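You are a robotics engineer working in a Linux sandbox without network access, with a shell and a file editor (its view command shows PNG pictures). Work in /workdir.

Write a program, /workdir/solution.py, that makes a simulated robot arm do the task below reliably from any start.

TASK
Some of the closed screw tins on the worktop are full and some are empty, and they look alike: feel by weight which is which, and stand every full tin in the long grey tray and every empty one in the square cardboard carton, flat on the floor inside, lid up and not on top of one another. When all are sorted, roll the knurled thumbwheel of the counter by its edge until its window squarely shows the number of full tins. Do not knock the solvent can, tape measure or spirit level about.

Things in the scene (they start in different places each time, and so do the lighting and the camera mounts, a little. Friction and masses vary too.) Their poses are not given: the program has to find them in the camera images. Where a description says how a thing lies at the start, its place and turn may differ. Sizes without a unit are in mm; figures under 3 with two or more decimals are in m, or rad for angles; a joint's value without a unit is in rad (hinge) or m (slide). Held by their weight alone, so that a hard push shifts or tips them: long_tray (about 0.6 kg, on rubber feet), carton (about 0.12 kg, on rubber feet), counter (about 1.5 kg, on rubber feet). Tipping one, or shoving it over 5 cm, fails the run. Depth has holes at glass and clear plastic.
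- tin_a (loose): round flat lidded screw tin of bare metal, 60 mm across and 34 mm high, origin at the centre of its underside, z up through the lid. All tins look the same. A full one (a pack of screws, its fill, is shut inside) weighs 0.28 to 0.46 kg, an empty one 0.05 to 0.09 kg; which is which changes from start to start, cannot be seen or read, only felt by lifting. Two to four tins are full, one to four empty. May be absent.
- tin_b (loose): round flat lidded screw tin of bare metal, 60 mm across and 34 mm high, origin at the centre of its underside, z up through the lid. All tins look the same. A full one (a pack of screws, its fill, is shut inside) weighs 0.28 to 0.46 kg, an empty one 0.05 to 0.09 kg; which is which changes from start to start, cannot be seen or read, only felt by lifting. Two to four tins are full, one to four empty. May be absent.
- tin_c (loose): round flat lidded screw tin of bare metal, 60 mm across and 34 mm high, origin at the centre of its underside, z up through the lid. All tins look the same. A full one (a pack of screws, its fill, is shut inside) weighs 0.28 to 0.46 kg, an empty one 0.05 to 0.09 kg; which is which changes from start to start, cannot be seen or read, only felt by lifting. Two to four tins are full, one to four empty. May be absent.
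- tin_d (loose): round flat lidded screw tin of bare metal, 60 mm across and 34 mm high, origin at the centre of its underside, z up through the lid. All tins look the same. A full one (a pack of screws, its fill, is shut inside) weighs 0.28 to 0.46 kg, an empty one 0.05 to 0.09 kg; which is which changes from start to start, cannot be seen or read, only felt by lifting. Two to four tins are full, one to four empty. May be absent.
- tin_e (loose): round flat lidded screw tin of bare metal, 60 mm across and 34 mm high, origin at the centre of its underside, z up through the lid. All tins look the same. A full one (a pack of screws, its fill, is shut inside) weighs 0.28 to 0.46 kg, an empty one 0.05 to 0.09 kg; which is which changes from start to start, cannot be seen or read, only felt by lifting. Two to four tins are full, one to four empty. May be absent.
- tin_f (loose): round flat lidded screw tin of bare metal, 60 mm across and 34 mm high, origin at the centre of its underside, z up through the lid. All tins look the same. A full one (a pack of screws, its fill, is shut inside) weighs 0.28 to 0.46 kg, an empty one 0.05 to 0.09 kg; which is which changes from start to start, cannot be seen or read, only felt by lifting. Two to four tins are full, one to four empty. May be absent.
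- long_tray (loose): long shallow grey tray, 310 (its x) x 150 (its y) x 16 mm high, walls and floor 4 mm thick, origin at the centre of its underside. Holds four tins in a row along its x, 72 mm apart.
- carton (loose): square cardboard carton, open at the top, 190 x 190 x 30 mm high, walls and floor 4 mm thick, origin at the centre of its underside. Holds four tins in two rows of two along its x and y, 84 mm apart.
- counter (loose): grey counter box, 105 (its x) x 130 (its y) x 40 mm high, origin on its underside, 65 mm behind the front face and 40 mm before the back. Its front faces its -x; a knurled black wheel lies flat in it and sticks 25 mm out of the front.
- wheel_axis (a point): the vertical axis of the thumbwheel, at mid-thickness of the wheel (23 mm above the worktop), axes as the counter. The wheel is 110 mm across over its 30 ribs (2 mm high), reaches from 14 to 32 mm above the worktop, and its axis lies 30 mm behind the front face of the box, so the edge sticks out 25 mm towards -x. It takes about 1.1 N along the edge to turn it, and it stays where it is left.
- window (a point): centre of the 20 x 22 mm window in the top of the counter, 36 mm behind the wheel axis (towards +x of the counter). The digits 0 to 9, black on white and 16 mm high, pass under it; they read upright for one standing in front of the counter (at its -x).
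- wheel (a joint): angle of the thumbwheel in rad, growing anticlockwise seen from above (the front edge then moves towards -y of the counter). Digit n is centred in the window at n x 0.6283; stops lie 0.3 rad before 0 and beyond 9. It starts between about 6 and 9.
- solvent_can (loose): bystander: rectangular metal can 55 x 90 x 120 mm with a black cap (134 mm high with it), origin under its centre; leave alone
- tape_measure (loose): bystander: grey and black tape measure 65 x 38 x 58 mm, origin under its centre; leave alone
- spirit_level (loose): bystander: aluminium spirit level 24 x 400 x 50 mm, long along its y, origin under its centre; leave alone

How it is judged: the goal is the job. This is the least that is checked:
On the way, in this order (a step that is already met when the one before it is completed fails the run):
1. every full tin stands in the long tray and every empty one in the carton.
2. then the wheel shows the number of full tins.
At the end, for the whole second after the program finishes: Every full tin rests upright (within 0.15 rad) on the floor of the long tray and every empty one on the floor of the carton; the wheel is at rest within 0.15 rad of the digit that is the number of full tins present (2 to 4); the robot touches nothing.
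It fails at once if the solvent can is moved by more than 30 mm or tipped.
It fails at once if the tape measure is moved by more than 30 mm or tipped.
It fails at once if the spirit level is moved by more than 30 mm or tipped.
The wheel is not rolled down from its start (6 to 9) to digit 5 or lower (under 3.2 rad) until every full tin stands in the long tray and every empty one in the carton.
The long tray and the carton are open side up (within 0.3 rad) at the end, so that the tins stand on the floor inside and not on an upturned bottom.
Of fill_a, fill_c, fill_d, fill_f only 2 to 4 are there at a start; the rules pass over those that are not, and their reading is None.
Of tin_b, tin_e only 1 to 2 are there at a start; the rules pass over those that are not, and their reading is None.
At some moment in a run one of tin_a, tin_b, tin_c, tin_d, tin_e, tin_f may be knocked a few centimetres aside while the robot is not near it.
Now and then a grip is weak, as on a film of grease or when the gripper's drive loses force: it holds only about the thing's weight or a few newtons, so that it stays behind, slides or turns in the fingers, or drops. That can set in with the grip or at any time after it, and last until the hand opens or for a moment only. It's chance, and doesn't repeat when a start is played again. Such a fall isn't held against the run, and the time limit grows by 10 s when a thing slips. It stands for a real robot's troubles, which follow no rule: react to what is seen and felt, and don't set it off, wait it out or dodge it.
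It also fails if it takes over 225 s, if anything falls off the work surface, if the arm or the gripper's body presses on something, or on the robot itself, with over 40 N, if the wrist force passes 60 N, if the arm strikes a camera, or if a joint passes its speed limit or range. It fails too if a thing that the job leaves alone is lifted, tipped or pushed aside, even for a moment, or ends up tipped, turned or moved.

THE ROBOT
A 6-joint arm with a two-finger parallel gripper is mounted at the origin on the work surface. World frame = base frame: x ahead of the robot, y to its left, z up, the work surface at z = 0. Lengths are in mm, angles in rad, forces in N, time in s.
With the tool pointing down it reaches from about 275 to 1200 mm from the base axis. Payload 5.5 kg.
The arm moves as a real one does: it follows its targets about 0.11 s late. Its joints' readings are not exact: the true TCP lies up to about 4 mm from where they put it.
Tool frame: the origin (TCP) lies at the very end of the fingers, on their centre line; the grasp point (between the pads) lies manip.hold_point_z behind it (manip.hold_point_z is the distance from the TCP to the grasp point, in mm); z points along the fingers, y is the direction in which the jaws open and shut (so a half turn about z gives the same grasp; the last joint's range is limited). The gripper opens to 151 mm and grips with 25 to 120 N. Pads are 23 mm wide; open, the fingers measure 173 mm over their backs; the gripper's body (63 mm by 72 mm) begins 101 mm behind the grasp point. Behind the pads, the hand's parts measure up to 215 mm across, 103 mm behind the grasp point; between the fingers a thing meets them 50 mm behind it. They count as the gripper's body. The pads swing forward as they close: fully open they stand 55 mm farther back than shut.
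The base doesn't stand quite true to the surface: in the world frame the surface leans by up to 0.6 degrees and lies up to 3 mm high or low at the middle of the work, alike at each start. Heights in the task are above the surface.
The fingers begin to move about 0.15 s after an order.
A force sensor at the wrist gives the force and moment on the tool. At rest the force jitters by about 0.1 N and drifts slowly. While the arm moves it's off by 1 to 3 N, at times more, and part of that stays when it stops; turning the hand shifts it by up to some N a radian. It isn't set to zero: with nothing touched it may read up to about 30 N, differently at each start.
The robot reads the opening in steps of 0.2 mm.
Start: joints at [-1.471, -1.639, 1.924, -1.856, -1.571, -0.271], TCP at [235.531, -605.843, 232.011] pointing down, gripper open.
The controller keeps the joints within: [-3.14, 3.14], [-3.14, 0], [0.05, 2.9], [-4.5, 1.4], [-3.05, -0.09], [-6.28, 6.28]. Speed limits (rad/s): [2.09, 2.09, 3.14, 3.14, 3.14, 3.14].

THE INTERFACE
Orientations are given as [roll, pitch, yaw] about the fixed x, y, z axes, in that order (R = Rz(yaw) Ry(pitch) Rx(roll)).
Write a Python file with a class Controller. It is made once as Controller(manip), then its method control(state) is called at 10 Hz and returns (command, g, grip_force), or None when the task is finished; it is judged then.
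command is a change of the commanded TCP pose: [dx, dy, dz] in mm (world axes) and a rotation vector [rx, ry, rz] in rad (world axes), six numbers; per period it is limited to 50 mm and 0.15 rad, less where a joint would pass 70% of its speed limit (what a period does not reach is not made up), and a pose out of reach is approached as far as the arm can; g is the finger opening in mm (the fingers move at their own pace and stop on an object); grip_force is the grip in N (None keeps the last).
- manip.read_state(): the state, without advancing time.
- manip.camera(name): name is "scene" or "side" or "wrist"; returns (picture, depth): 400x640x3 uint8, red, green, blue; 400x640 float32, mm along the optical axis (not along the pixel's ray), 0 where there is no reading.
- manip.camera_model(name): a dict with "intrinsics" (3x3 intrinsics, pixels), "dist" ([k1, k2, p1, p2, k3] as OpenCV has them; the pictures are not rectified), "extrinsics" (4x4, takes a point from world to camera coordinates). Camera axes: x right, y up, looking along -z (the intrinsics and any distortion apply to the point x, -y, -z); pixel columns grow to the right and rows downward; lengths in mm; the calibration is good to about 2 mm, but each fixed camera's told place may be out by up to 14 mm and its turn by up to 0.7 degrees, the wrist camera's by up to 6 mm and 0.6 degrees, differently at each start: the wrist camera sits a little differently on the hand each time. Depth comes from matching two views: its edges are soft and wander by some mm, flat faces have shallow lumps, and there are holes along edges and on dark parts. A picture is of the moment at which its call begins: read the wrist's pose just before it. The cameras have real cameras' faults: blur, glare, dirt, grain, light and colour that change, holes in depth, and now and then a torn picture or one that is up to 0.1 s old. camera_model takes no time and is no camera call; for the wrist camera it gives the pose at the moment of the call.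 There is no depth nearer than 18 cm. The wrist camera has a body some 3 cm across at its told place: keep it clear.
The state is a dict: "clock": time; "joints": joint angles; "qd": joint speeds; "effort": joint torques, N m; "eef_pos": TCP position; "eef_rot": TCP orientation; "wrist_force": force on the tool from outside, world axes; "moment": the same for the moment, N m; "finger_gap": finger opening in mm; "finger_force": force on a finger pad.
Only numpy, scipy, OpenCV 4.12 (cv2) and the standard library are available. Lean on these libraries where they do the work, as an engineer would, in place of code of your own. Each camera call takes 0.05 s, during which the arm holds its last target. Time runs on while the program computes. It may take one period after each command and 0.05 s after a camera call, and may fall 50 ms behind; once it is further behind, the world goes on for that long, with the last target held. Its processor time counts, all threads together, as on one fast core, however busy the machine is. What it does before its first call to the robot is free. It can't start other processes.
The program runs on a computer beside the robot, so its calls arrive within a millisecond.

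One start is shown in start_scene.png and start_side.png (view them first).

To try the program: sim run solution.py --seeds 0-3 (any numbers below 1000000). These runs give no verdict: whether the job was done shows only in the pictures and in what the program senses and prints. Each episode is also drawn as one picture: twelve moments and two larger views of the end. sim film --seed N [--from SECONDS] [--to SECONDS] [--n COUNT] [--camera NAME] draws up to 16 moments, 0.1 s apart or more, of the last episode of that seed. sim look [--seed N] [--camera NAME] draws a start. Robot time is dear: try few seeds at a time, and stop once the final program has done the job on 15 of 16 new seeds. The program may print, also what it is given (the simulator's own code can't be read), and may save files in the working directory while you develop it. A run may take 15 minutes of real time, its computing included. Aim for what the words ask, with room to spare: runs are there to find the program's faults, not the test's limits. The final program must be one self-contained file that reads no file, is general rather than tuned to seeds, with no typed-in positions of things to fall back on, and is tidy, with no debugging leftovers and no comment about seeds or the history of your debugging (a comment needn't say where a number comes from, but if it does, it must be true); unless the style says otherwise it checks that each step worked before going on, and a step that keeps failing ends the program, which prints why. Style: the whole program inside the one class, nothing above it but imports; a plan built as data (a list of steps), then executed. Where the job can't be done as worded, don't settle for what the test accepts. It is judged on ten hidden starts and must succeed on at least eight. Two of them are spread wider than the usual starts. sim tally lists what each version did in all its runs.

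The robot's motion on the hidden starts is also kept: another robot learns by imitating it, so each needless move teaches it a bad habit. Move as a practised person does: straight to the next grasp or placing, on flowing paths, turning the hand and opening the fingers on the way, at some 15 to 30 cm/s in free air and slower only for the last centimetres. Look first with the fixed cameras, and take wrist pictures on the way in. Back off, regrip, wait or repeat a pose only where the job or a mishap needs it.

View /workdir/start_scene.png

View /workdir/start_side.png

```bash
cd /workdir; ls -la; sim --help; sim run --help; sim look --help; sim film --help; nproc; python3 -c "import cv2,scipy,numpy;print(cv2.__version__,scipy.__version__,numpy.__version__)"; python3 -c "import matplotlib"
```

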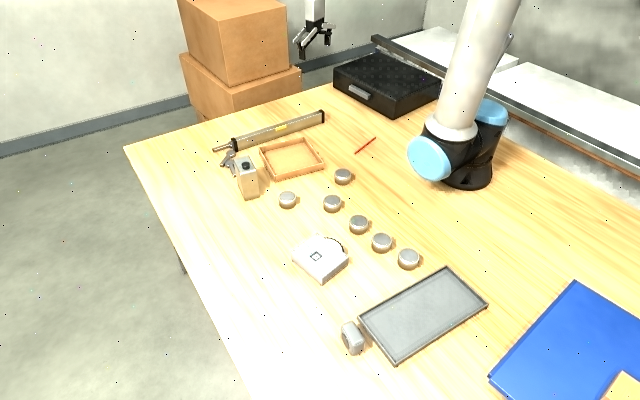

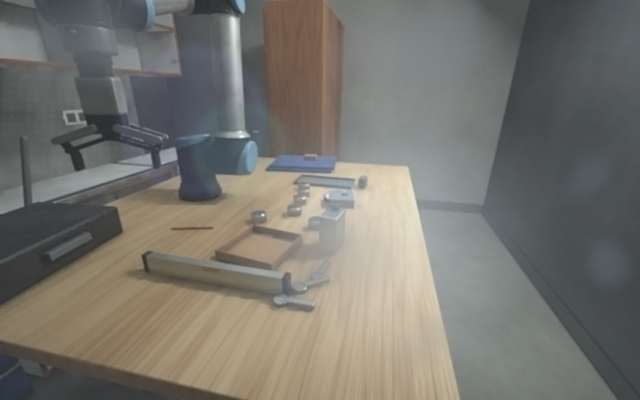

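```text
total 536
drwxr-xr-x  3 agent agent   4096 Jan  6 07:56 .
drwxr-xr-x 23 root  root    4096 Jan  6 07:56 ..
drwxr-xr-x  2 agent agent   4096 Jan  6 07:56 pics
-rw-r--r--  1 agent agent 302732 Jan  1  1970 start_scene.png
-rw-r--r--  1 agent agent 230530 Jan  1  1970 start_side.png
usage: sim [-h] {run,look,film,tally} ...

positional arguments:
  {run,look,film,tally}

options:
  -h, --help            show this help message and exit
usage: sim run [-h] [--seeds SEEDS] [--film] program

positional arguments:
  program

options:
  -h, --help     show this help message and exit
  --seeds SEEDS
  --film
usage: sim look [-h] [--seed SEED] [--camera CAMERA]

options:
  -h, --help       show this help message and exit
  --seed SEED
  --camera CAMERA
usage: sim film [-h] [--seed SEED] [--from START] [--to STOP] [--n N]
                [--camera CAMERA]

options:
  -h, --help       show this help message and exit
  --seed SEED
  --from START
  --to STOP
  --n N
  --camera CAMERA
4
4.12.0 1.16.1 2.3.5
Traceback (most recent call last):
  File "<string>", line 1, in <module>
    import matplotlib
ModuleNotFoundError: No module named 'matplotlib'
```

```bash
cd /workdir; mkdir -p data; cat > grab.py <<'E'
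import numpy as np, pickle, time, os
class Controller:
    def __init__(s, manip):
        s.m=manip
        d={}
        d['state']=manip.read_state()
        for n in ('scene','side','wrist'):
            d[n]=[manip.camera(n) for _ in range(3)]
            d[n+'_m']=manip.camera_model(n)
        k=0
        while os.path.exists(f'data/start{k}.pkl'): k+=1
        pickle.dump(d,open(f'data/start{k}.pkl','wb'))
        print(k,d['state'], manip.hold_point_z,[a for a in dir(manip) if a[0]!='_'])
        for n in ('scene','side','wrist'): print(n,d[n+'_m'])
    def control(s,st): return None
E
sim run grab.py --seeds 0; for i in 1 2 3 4 5 6 7; do sim run grab.py --seeds $i | head -1 | cut -c1-200; done; ls pics data
```

```text
seed 0: ran (1.75 s)
  peaks (forces smoothed over 0.04 s; joint_speed as a share of its limit): {'wrist_N': 0.06, 'joint_speed': 0.0}
  printed:
    0 {'clock': 0.0, 'joints': array([-1.47102336, -1.63871278,  1.92424464, -1.85629116, -1.57079905,
           -0.27106084]), 'qd': array([ 0.00089167, -0.00066625, -0.00190048, -0.00084591, -0.00220563,
            0.00013475]), 'effort': array([ 3.64945956e-01, -4.04434963e+01, -4.71798035e+01, -4.56101845e+00,
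            2.52610494e-02,  1.26509473e-02]), 'eef_pos': array([ 235.51435671, -605.81961395,  231.98800414]), 'eef_rot': array([-3.14158536e+00,  3.63968154e-05, -1.19996252e+00]), 'wrist_force': array([ 2.32165672,  4.32677779, -7.23871232]), 'moment': array([ 0.14142805, -0.00939497,  0.04038903]), 'finger_force': 0.0, 'finger_gap': 150.809} 18.0 ['Unreachable', 'camera', 'camera_model', 'hold_point_z', 'read_state']
    scene {'intrinsics': array([[398.4,   0. , 318. ],
           [  0. , 398.4, 207.5],
           [  0. ,   0. ,   1. ]]), 'dist': array([0.0368, 0.    , 0.    , 0.    , 0.    ]), 'extrinsics': array([[-8.52655418e-01,  5.22137994e-01,  1.87257245e-02,
             5.31436796e+02],
           [-3.48198747e-01, -5.94601984e-01,  7.24711055e-01,
             1.09634248e+02],
           [ 3.89533530e-01,  6.11408534e-01,  6.88798399e-01,
            -1.44469382e+03],
           [ 0.00000000e+00,  0.00000000e+00,  0.00000000e+00,
             1.00000000e+00]])}
    side {'intrinsics': array([[291.41111111,   0.        , 320.62222222],
           [  0.        , 291.23333333, 203.58888889],
           [  0.        ,   0.        ,   1.        ]]), 'dist': array([0., 0., 0., 0., 0.]), 'extrinsics': array([[ 9.69846073e-01,  2.43710515e-01, -1.94426044e-03,
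            -5.45449412e+02],
           [-8.12943307e-02,  3.31010843e-01,  9.40118638e-01,
             3.35625407e+01],
           [ 2.29760368e-01, -9.11612312e-01,  3.40841849e-01,
            -1.39237526e+03],
           [ 0.00000000e+00,  0.00000000e+00,  0.00000000e+00,
             1.00000000e+00]])}
    wrist {'intrinsics': array([[347.25,   0.  , 319.5 ],
           [  0.  , 350.02, 199.5 ],
           [  0.  ,   0.  ,   1.  ]]), 'dist': array([-0.19559,  0.02   ,  0.     ,  0.     ,  0.     ]), 'extrinsics': array([[-9.31969059e-01, -3.62536601e-01, -9.41504800e-04,
             1.50565266e+01],
           [ 3.37867271e-01, -8.67604382e-01, -3.64840160e-01,
            -5.33239069e+02],
           [ 1.31451058e-01, -3.40337844e-01,  9.31069692e-01,
            -6.97545164e+02],
           [ 0.00000000e+00,  0.00000000e+00,  0.00000000e+00,
             1.00000000e+00]])}
1 run
seed 1: ran (1.75 s)
seed 2: ran (1.75 s)
seed 3: ran (1.75 s)
seed 4: ran (1.75 s)
seed 5: ran (1.75 s)
seed 6: ran (1.75 s)
seed 7: ran (1.75 s)
data:
start0.pkl
start1.pkl
start2.pkl
start3.pkl
start4.pkl
start5.pkl
start6.pkl
start7.pkl

pics:
```

```bash
cd /workdir; cat > v.py <<'E'
import pickle,cv2,numpy as np
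D=[pickle.load(open(f'data/start{k}.pkl','rb')) for k in range(8)]
for n in ('scene','side','wrist'):
    ims=[d[n][0][0][...,::-1] for d in D]
    cv2.imwrite(f'pics/all_{n}.png',np.vstack([np.hstack(ims[i:i+2]) for i in (0,2,4,6)]))
for d in D:
    for n in ('scene','side','wrist'):
        E=np.linalg.inv(d[n+'_m']['extrinsics']);print(n,E[:3,3].round(),end=' ')
    print()
E
python3 v.py
```

View /workdir/pics/all_scene.png

View /workdir/pics/all_wrist.png

```text
scene [1054.  671.  906.] side [  852. -1147.   442.] wrist [ 286. -695.  455.] 
scene [1060.  652.  860.] side [  852. -1134.   457.] wrist [ 286. -695.  455.] 
scene [1071.  684.  883.] side [  850. -1125.   480.] wrist [ 286. -695.  455.] 
scene [1072.  670.  885.] side [  831. -1116.   447.] wrist [ 286. -695.  455.] 
scene [1069.  693.  892.] side [  867. -1164.   472.] wrist [ 286. -695.  455.] 
scene [1064.  664.  888.] side [  830. -1138.   467.] wrist [ 286. -695.  455.] 
scene [1058.  672.  897.] side [  849. -1139.   462.] wrist [ 286. -695.  455.] 
scene [1046.  660.  862.] side [  831. -1147.   467.] wrist [ 286. -695.  455.]
```

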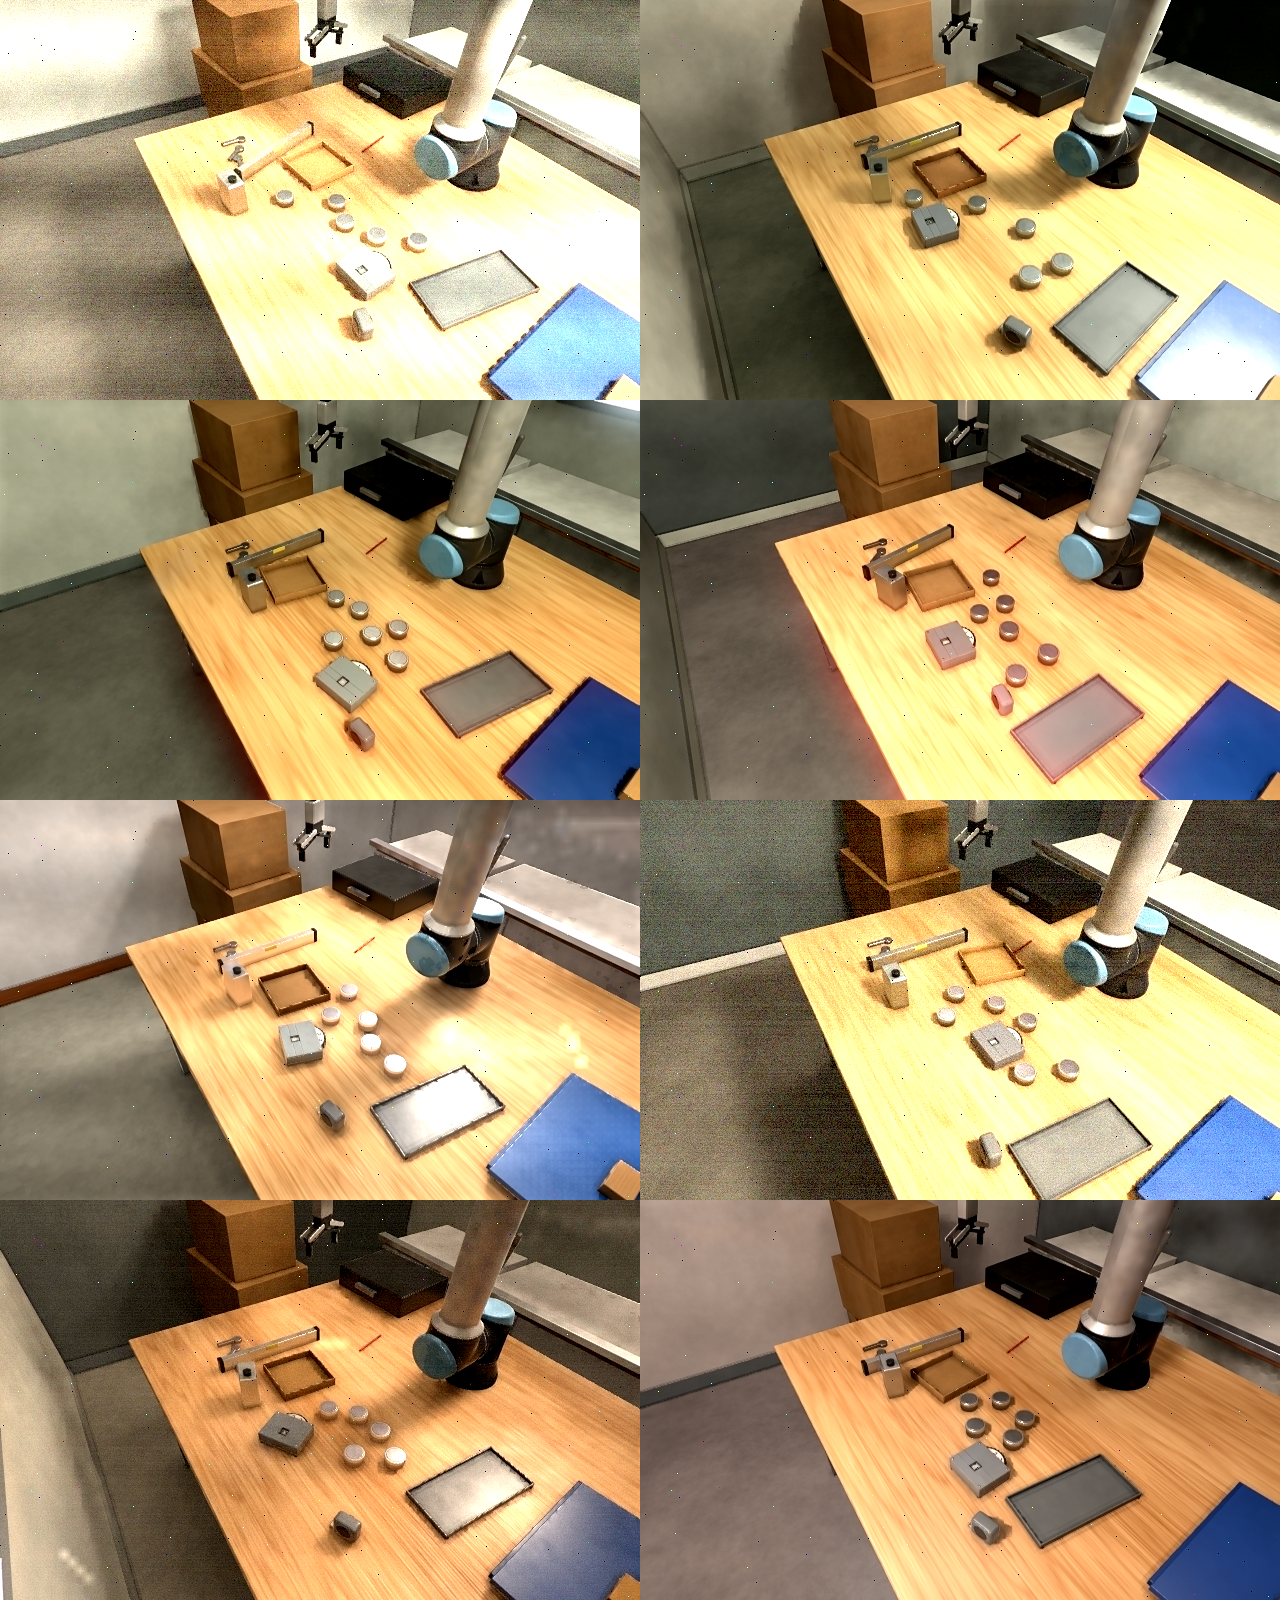

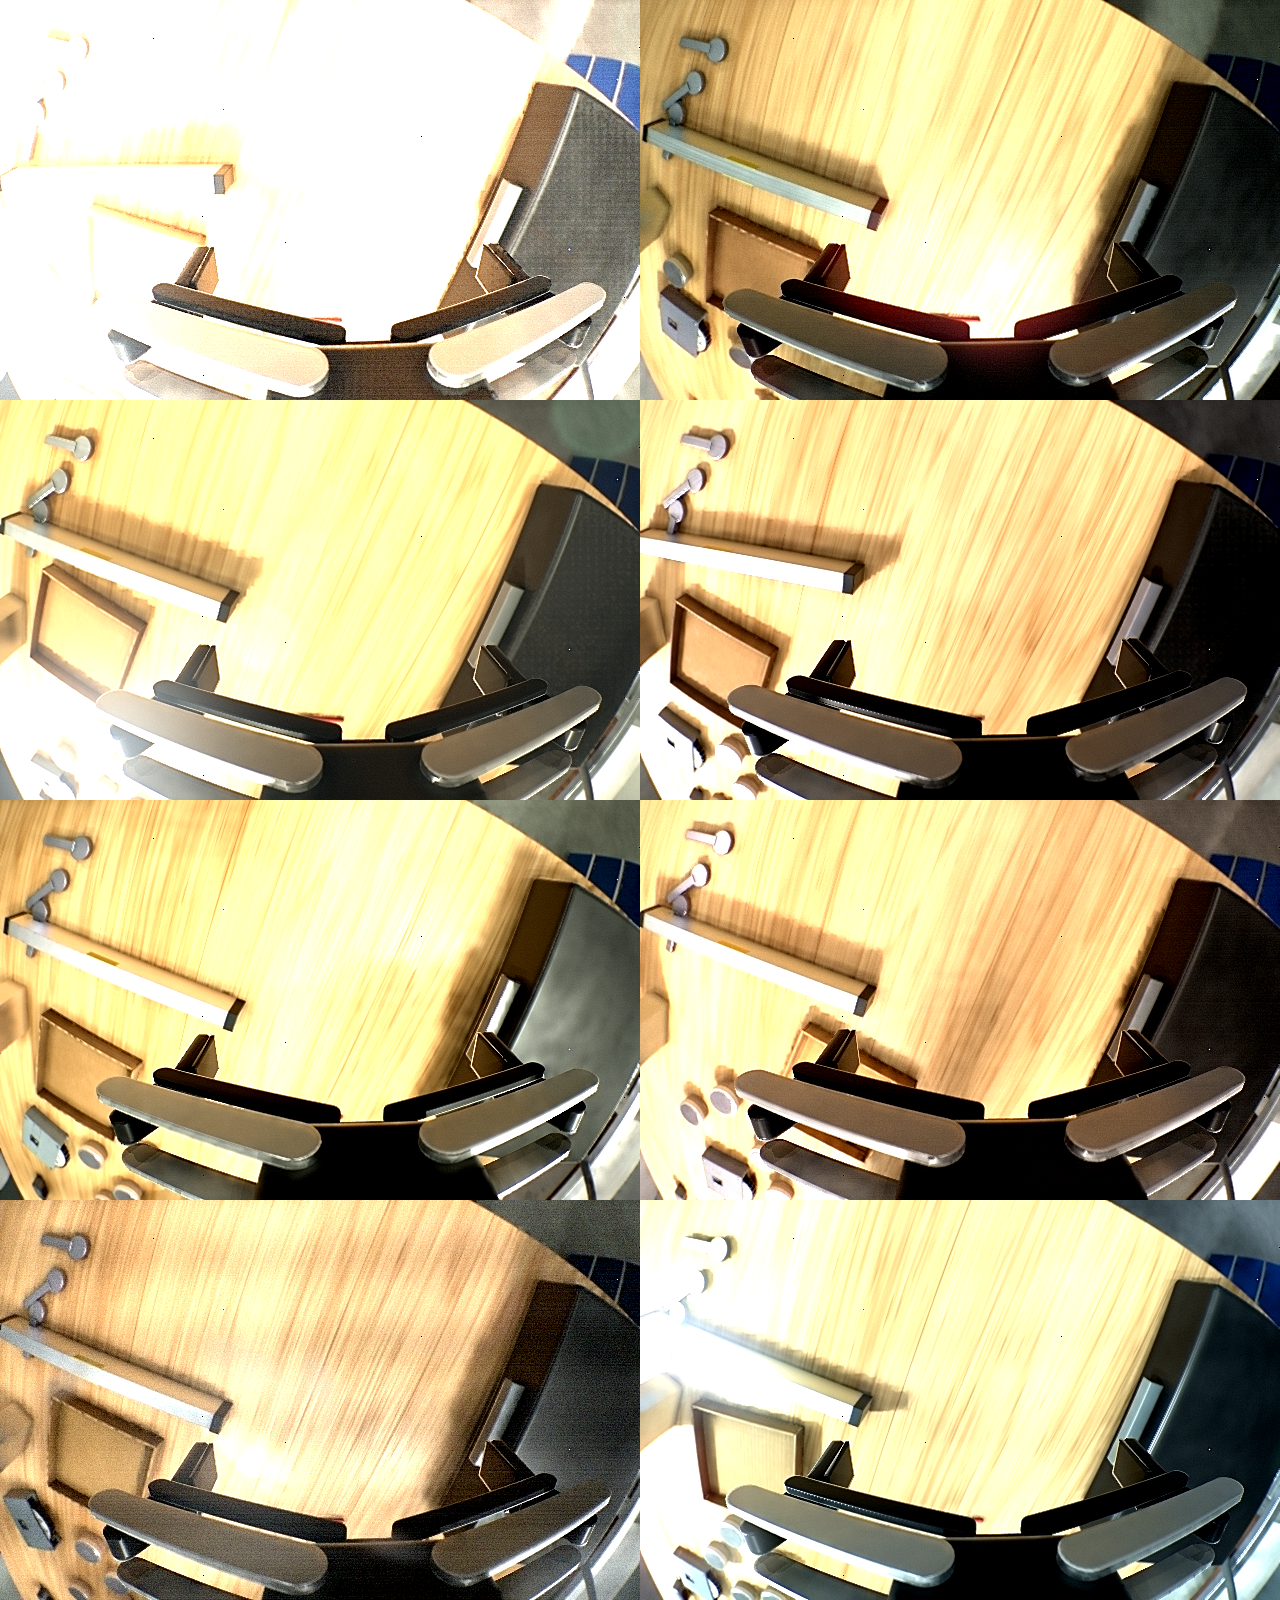

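```bash
cd /workdir; cat > lib.py <<'E'
import pickle,cv2,numpy as np
def cloud(depth,m):
    K=m['intrinsics'];uv=np.stack(np.meshgrid(np.arange(640.),np.arange(400.)),-1).reshape(-1,1,2)
    n=cv2.undistortPointsIter(uv,K,m['dist'],None,None,(3,30,1e-6)).reshape(400,640,2)
    P=np.stack([n[...,0]*depth,-n[...,1]*depth,-depth],-1)
    E=np.linalg.inv(m['extrinsics'])
    return P@E[:3,:3].T+E[:3,3]
def plane(P):
    s=P[(abs(P[:,2])<30)&(P[:,0]>250)&(P[:,0]<950)&(abs(P[:,1])<650)]
    A=np.c_[s[:,:2],np.ones(len(s))];k=np.ones(len(s),bool)
    for t in (12,8,5,3,3):
        c=np.linalg.lstsq(A[k],s[k,2],rcond=None)[0];k=abs(A@c-s[:,2])<t
    return c,np.std((A@c-s[:,2])[k])
def col(h,lo=-8,hi=60):
    return cv2.applyColorMap(np.clip((h-lo)/(hi-lo)*255,0,255).astype(np.uint8),cv2.COLORMAP_TURBO)
def top(P,h,res=3):
    G=np.full((int(900/res),int(1500/res)),-99.)
    i=((1100-P[:,0])/res).astype(int);j=((750-P[:,1])/res).astype(int)
    k=(i>=0)&(i<G.shape[0])&(j>=0)&(j<G.shape[1])&(h<200)
    np.maximum.at(G,(i[k],j[k]),h[k]);return G
E
cat > v.py <<'E'
from lib import *
D=[pickle.load(open(f'data/start{k}.pkl','rb')) for k in range(8)]
out=[]
for d in D[:4]:
    row=[]
    for n in ('scene','side'):
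        dep=d[n][0][1];P=cloud(dep,d[n+'_m']);c,s=plane(P[dep>0]);print(n,c,s)
        h=P[...,2]-P[...,0]*c[0]-P[...,1]*c[1]-c[2]
        im=col(h);im[dep==0]=0
        if n=='scene': row.append(cv2.resize(im[110:400,170:570],None,fx=2,fy=2,interpolation=0)[:500])
        else: row.append(cv2.resize(im[150:317,170:437],(800,500),interpolation=0))
    out.append(np.hstack(row))
cv2.imwrite('pics/h.png',np.vstack(out))
E
python3 v.py
```

View /workdir/pics/h.png

```text
scene [-1.7271060e-02  6.2762295e-03  1.4994718e+01] 1.5342920212015396
side [-1.78198664e-02  4.46386573e-03  1.15674744e+01] 1.3707867224322818
scene [-7.09165189e-03  4.90136697e-03 -8.29172221e+00] 1.5326363475535574
side [-0.01328404 -0.0036852   0.80020012] 1.3892129720431112
scene [-9.07383625e-03  9.66132614e-03 -1.06429076e+01] 1.5366497039521363
side [ 1.10002439e-03  4.00082575e-03 -3.65515184e+00] 1.3910618233341516
scene [-0.00483812 -0.00540561 -1.84644799] 1.5397904339137127
side [-5.64652412e-03 -1.21318338e-02 -1.22361024e+01] 1.3652043114474768
```

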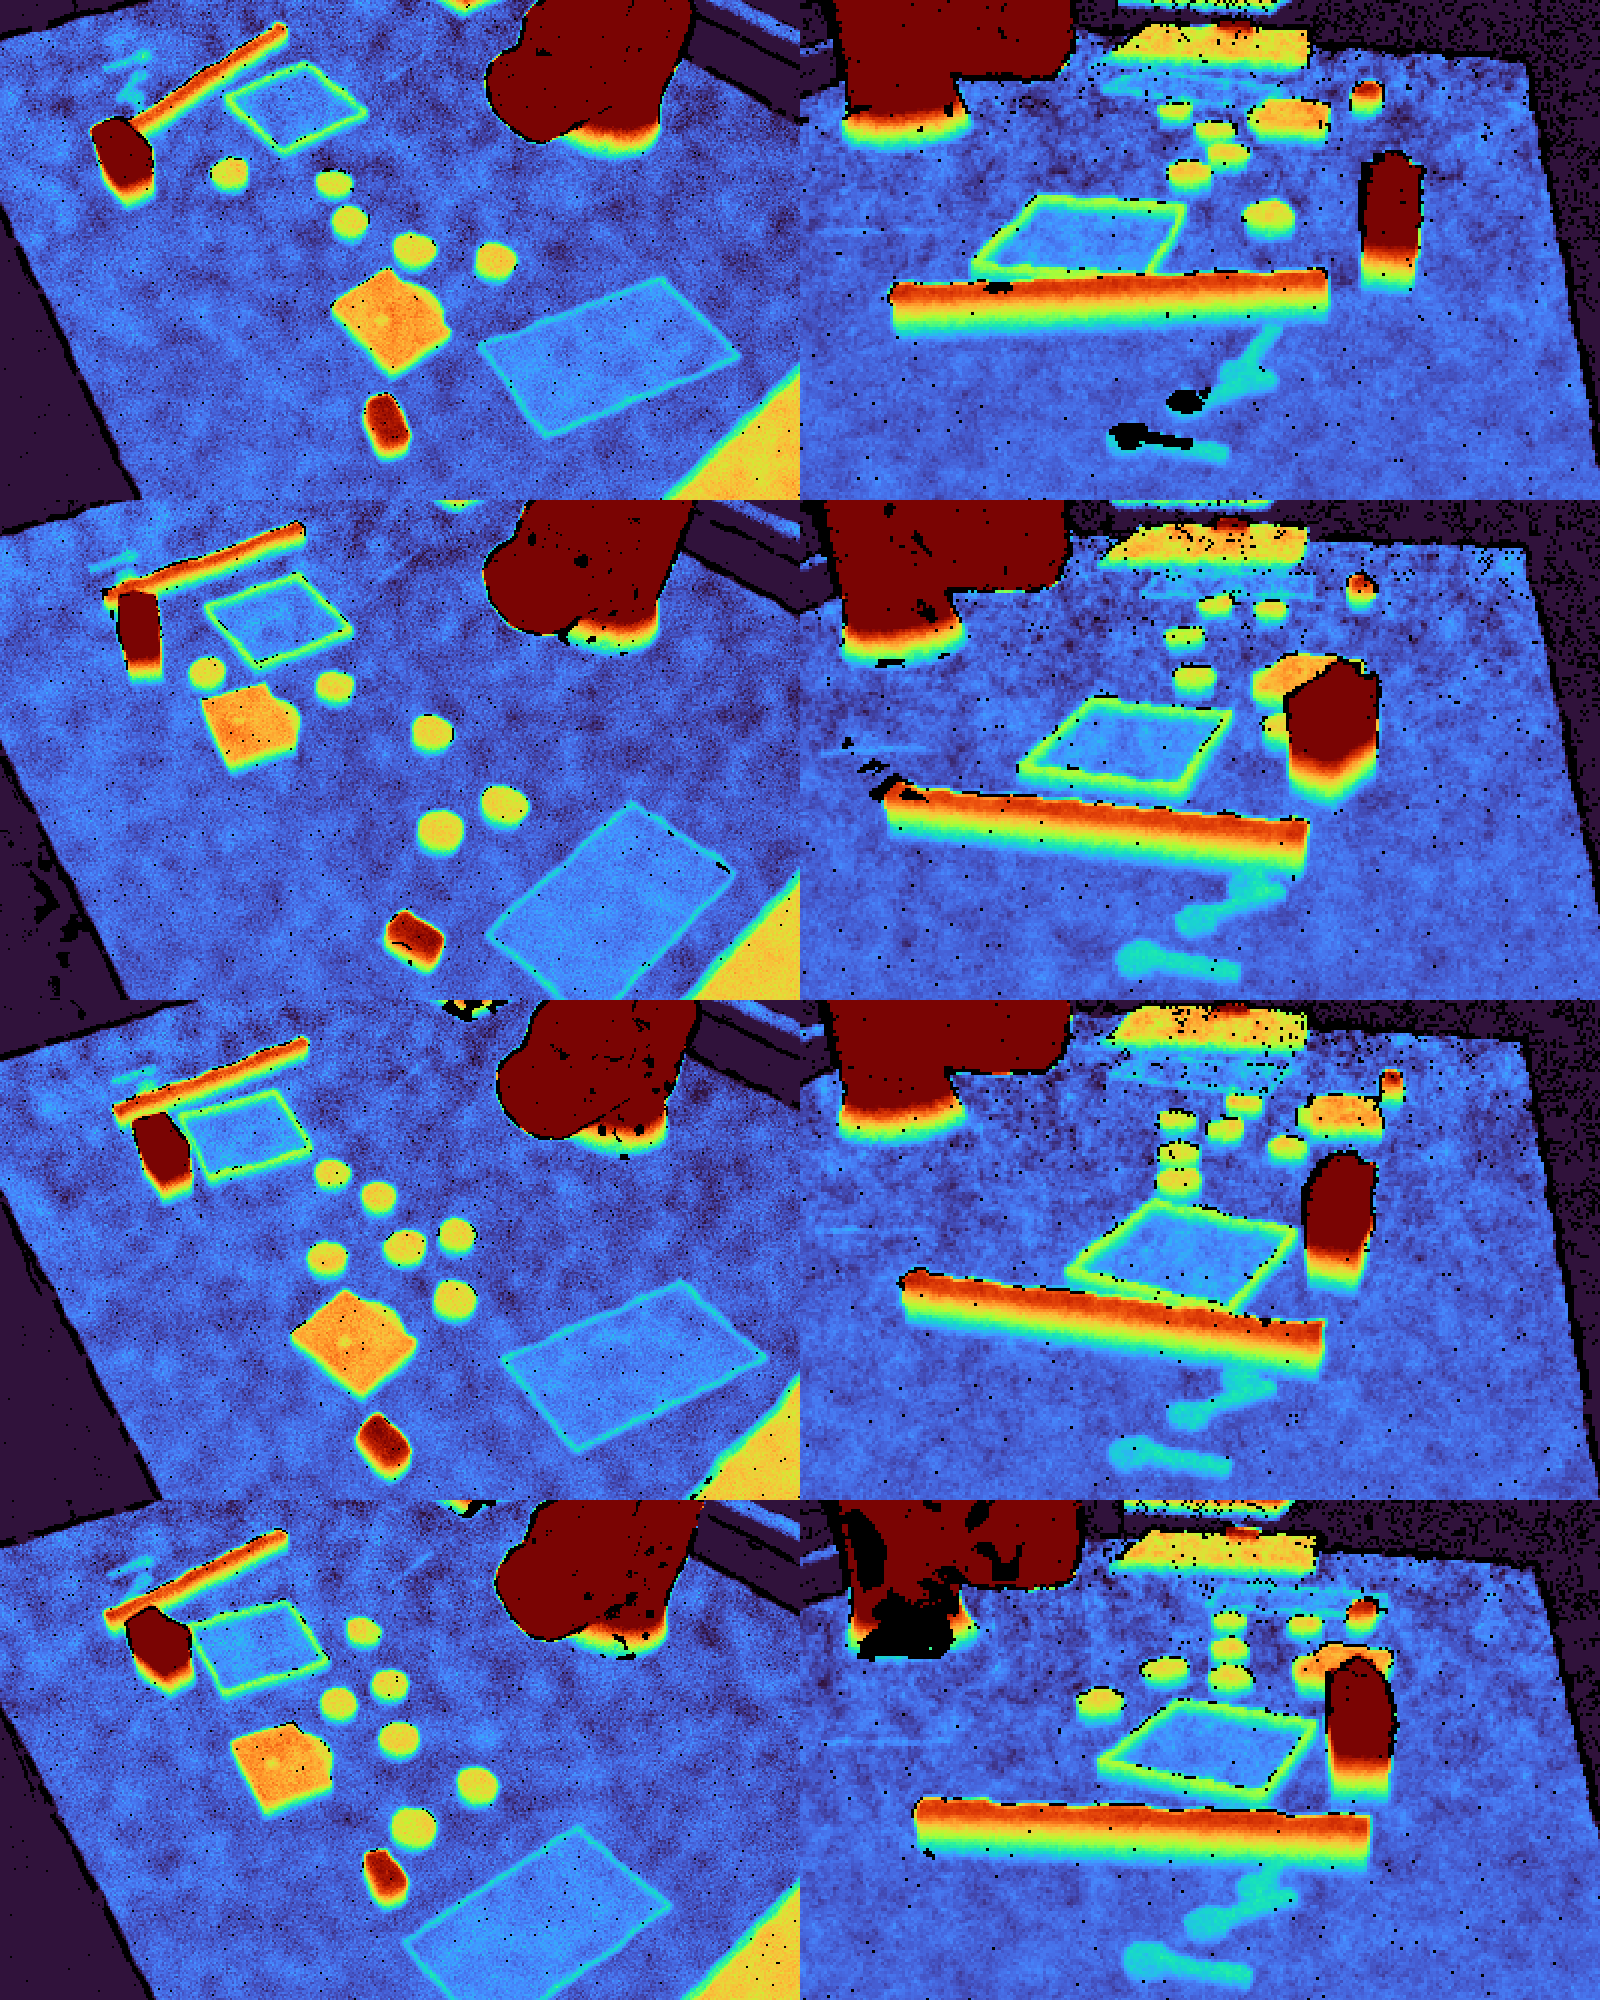

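```bash
cd /workdir; cat > v.py <<'E'
from lib import *
D=[pickle.load(open(f'data/start{k}.pkl','rb')) for k in range(8)]
out=[]
for d in D:
    n='scene'
    dep=d[n][0][1];P=cloud(dep,d[n+'_m']);c,s=plane(P[dep>0])
    d2=d[n][1][1];print(np.std((dep-d2)[(dep>0)&(d2>0)&(abs(dep-d2)<15)&(dep<1600)]))
    h=P[...,2]-P[...,0]*c[0]-P[...,1]*c[1]-c[2]
    G=top(P[dep>0],h[dep>0],4);im=col(G);im[G<-90]=0
    out.append(cv2.resize(im,None,fx=2,fy=2,interpolation=0))
cv2.imwrite('pics/h.png',np.vstack([np.hstack(out[i:i+2]) for i in (0,2,4,6)]))
E
python3 v.py
```

View /workdir/pics/h.png

```text
3.7035496
3.774402
3.659294
3.7452304
3.7054055
3.6653676
3.853489
3.586445
```

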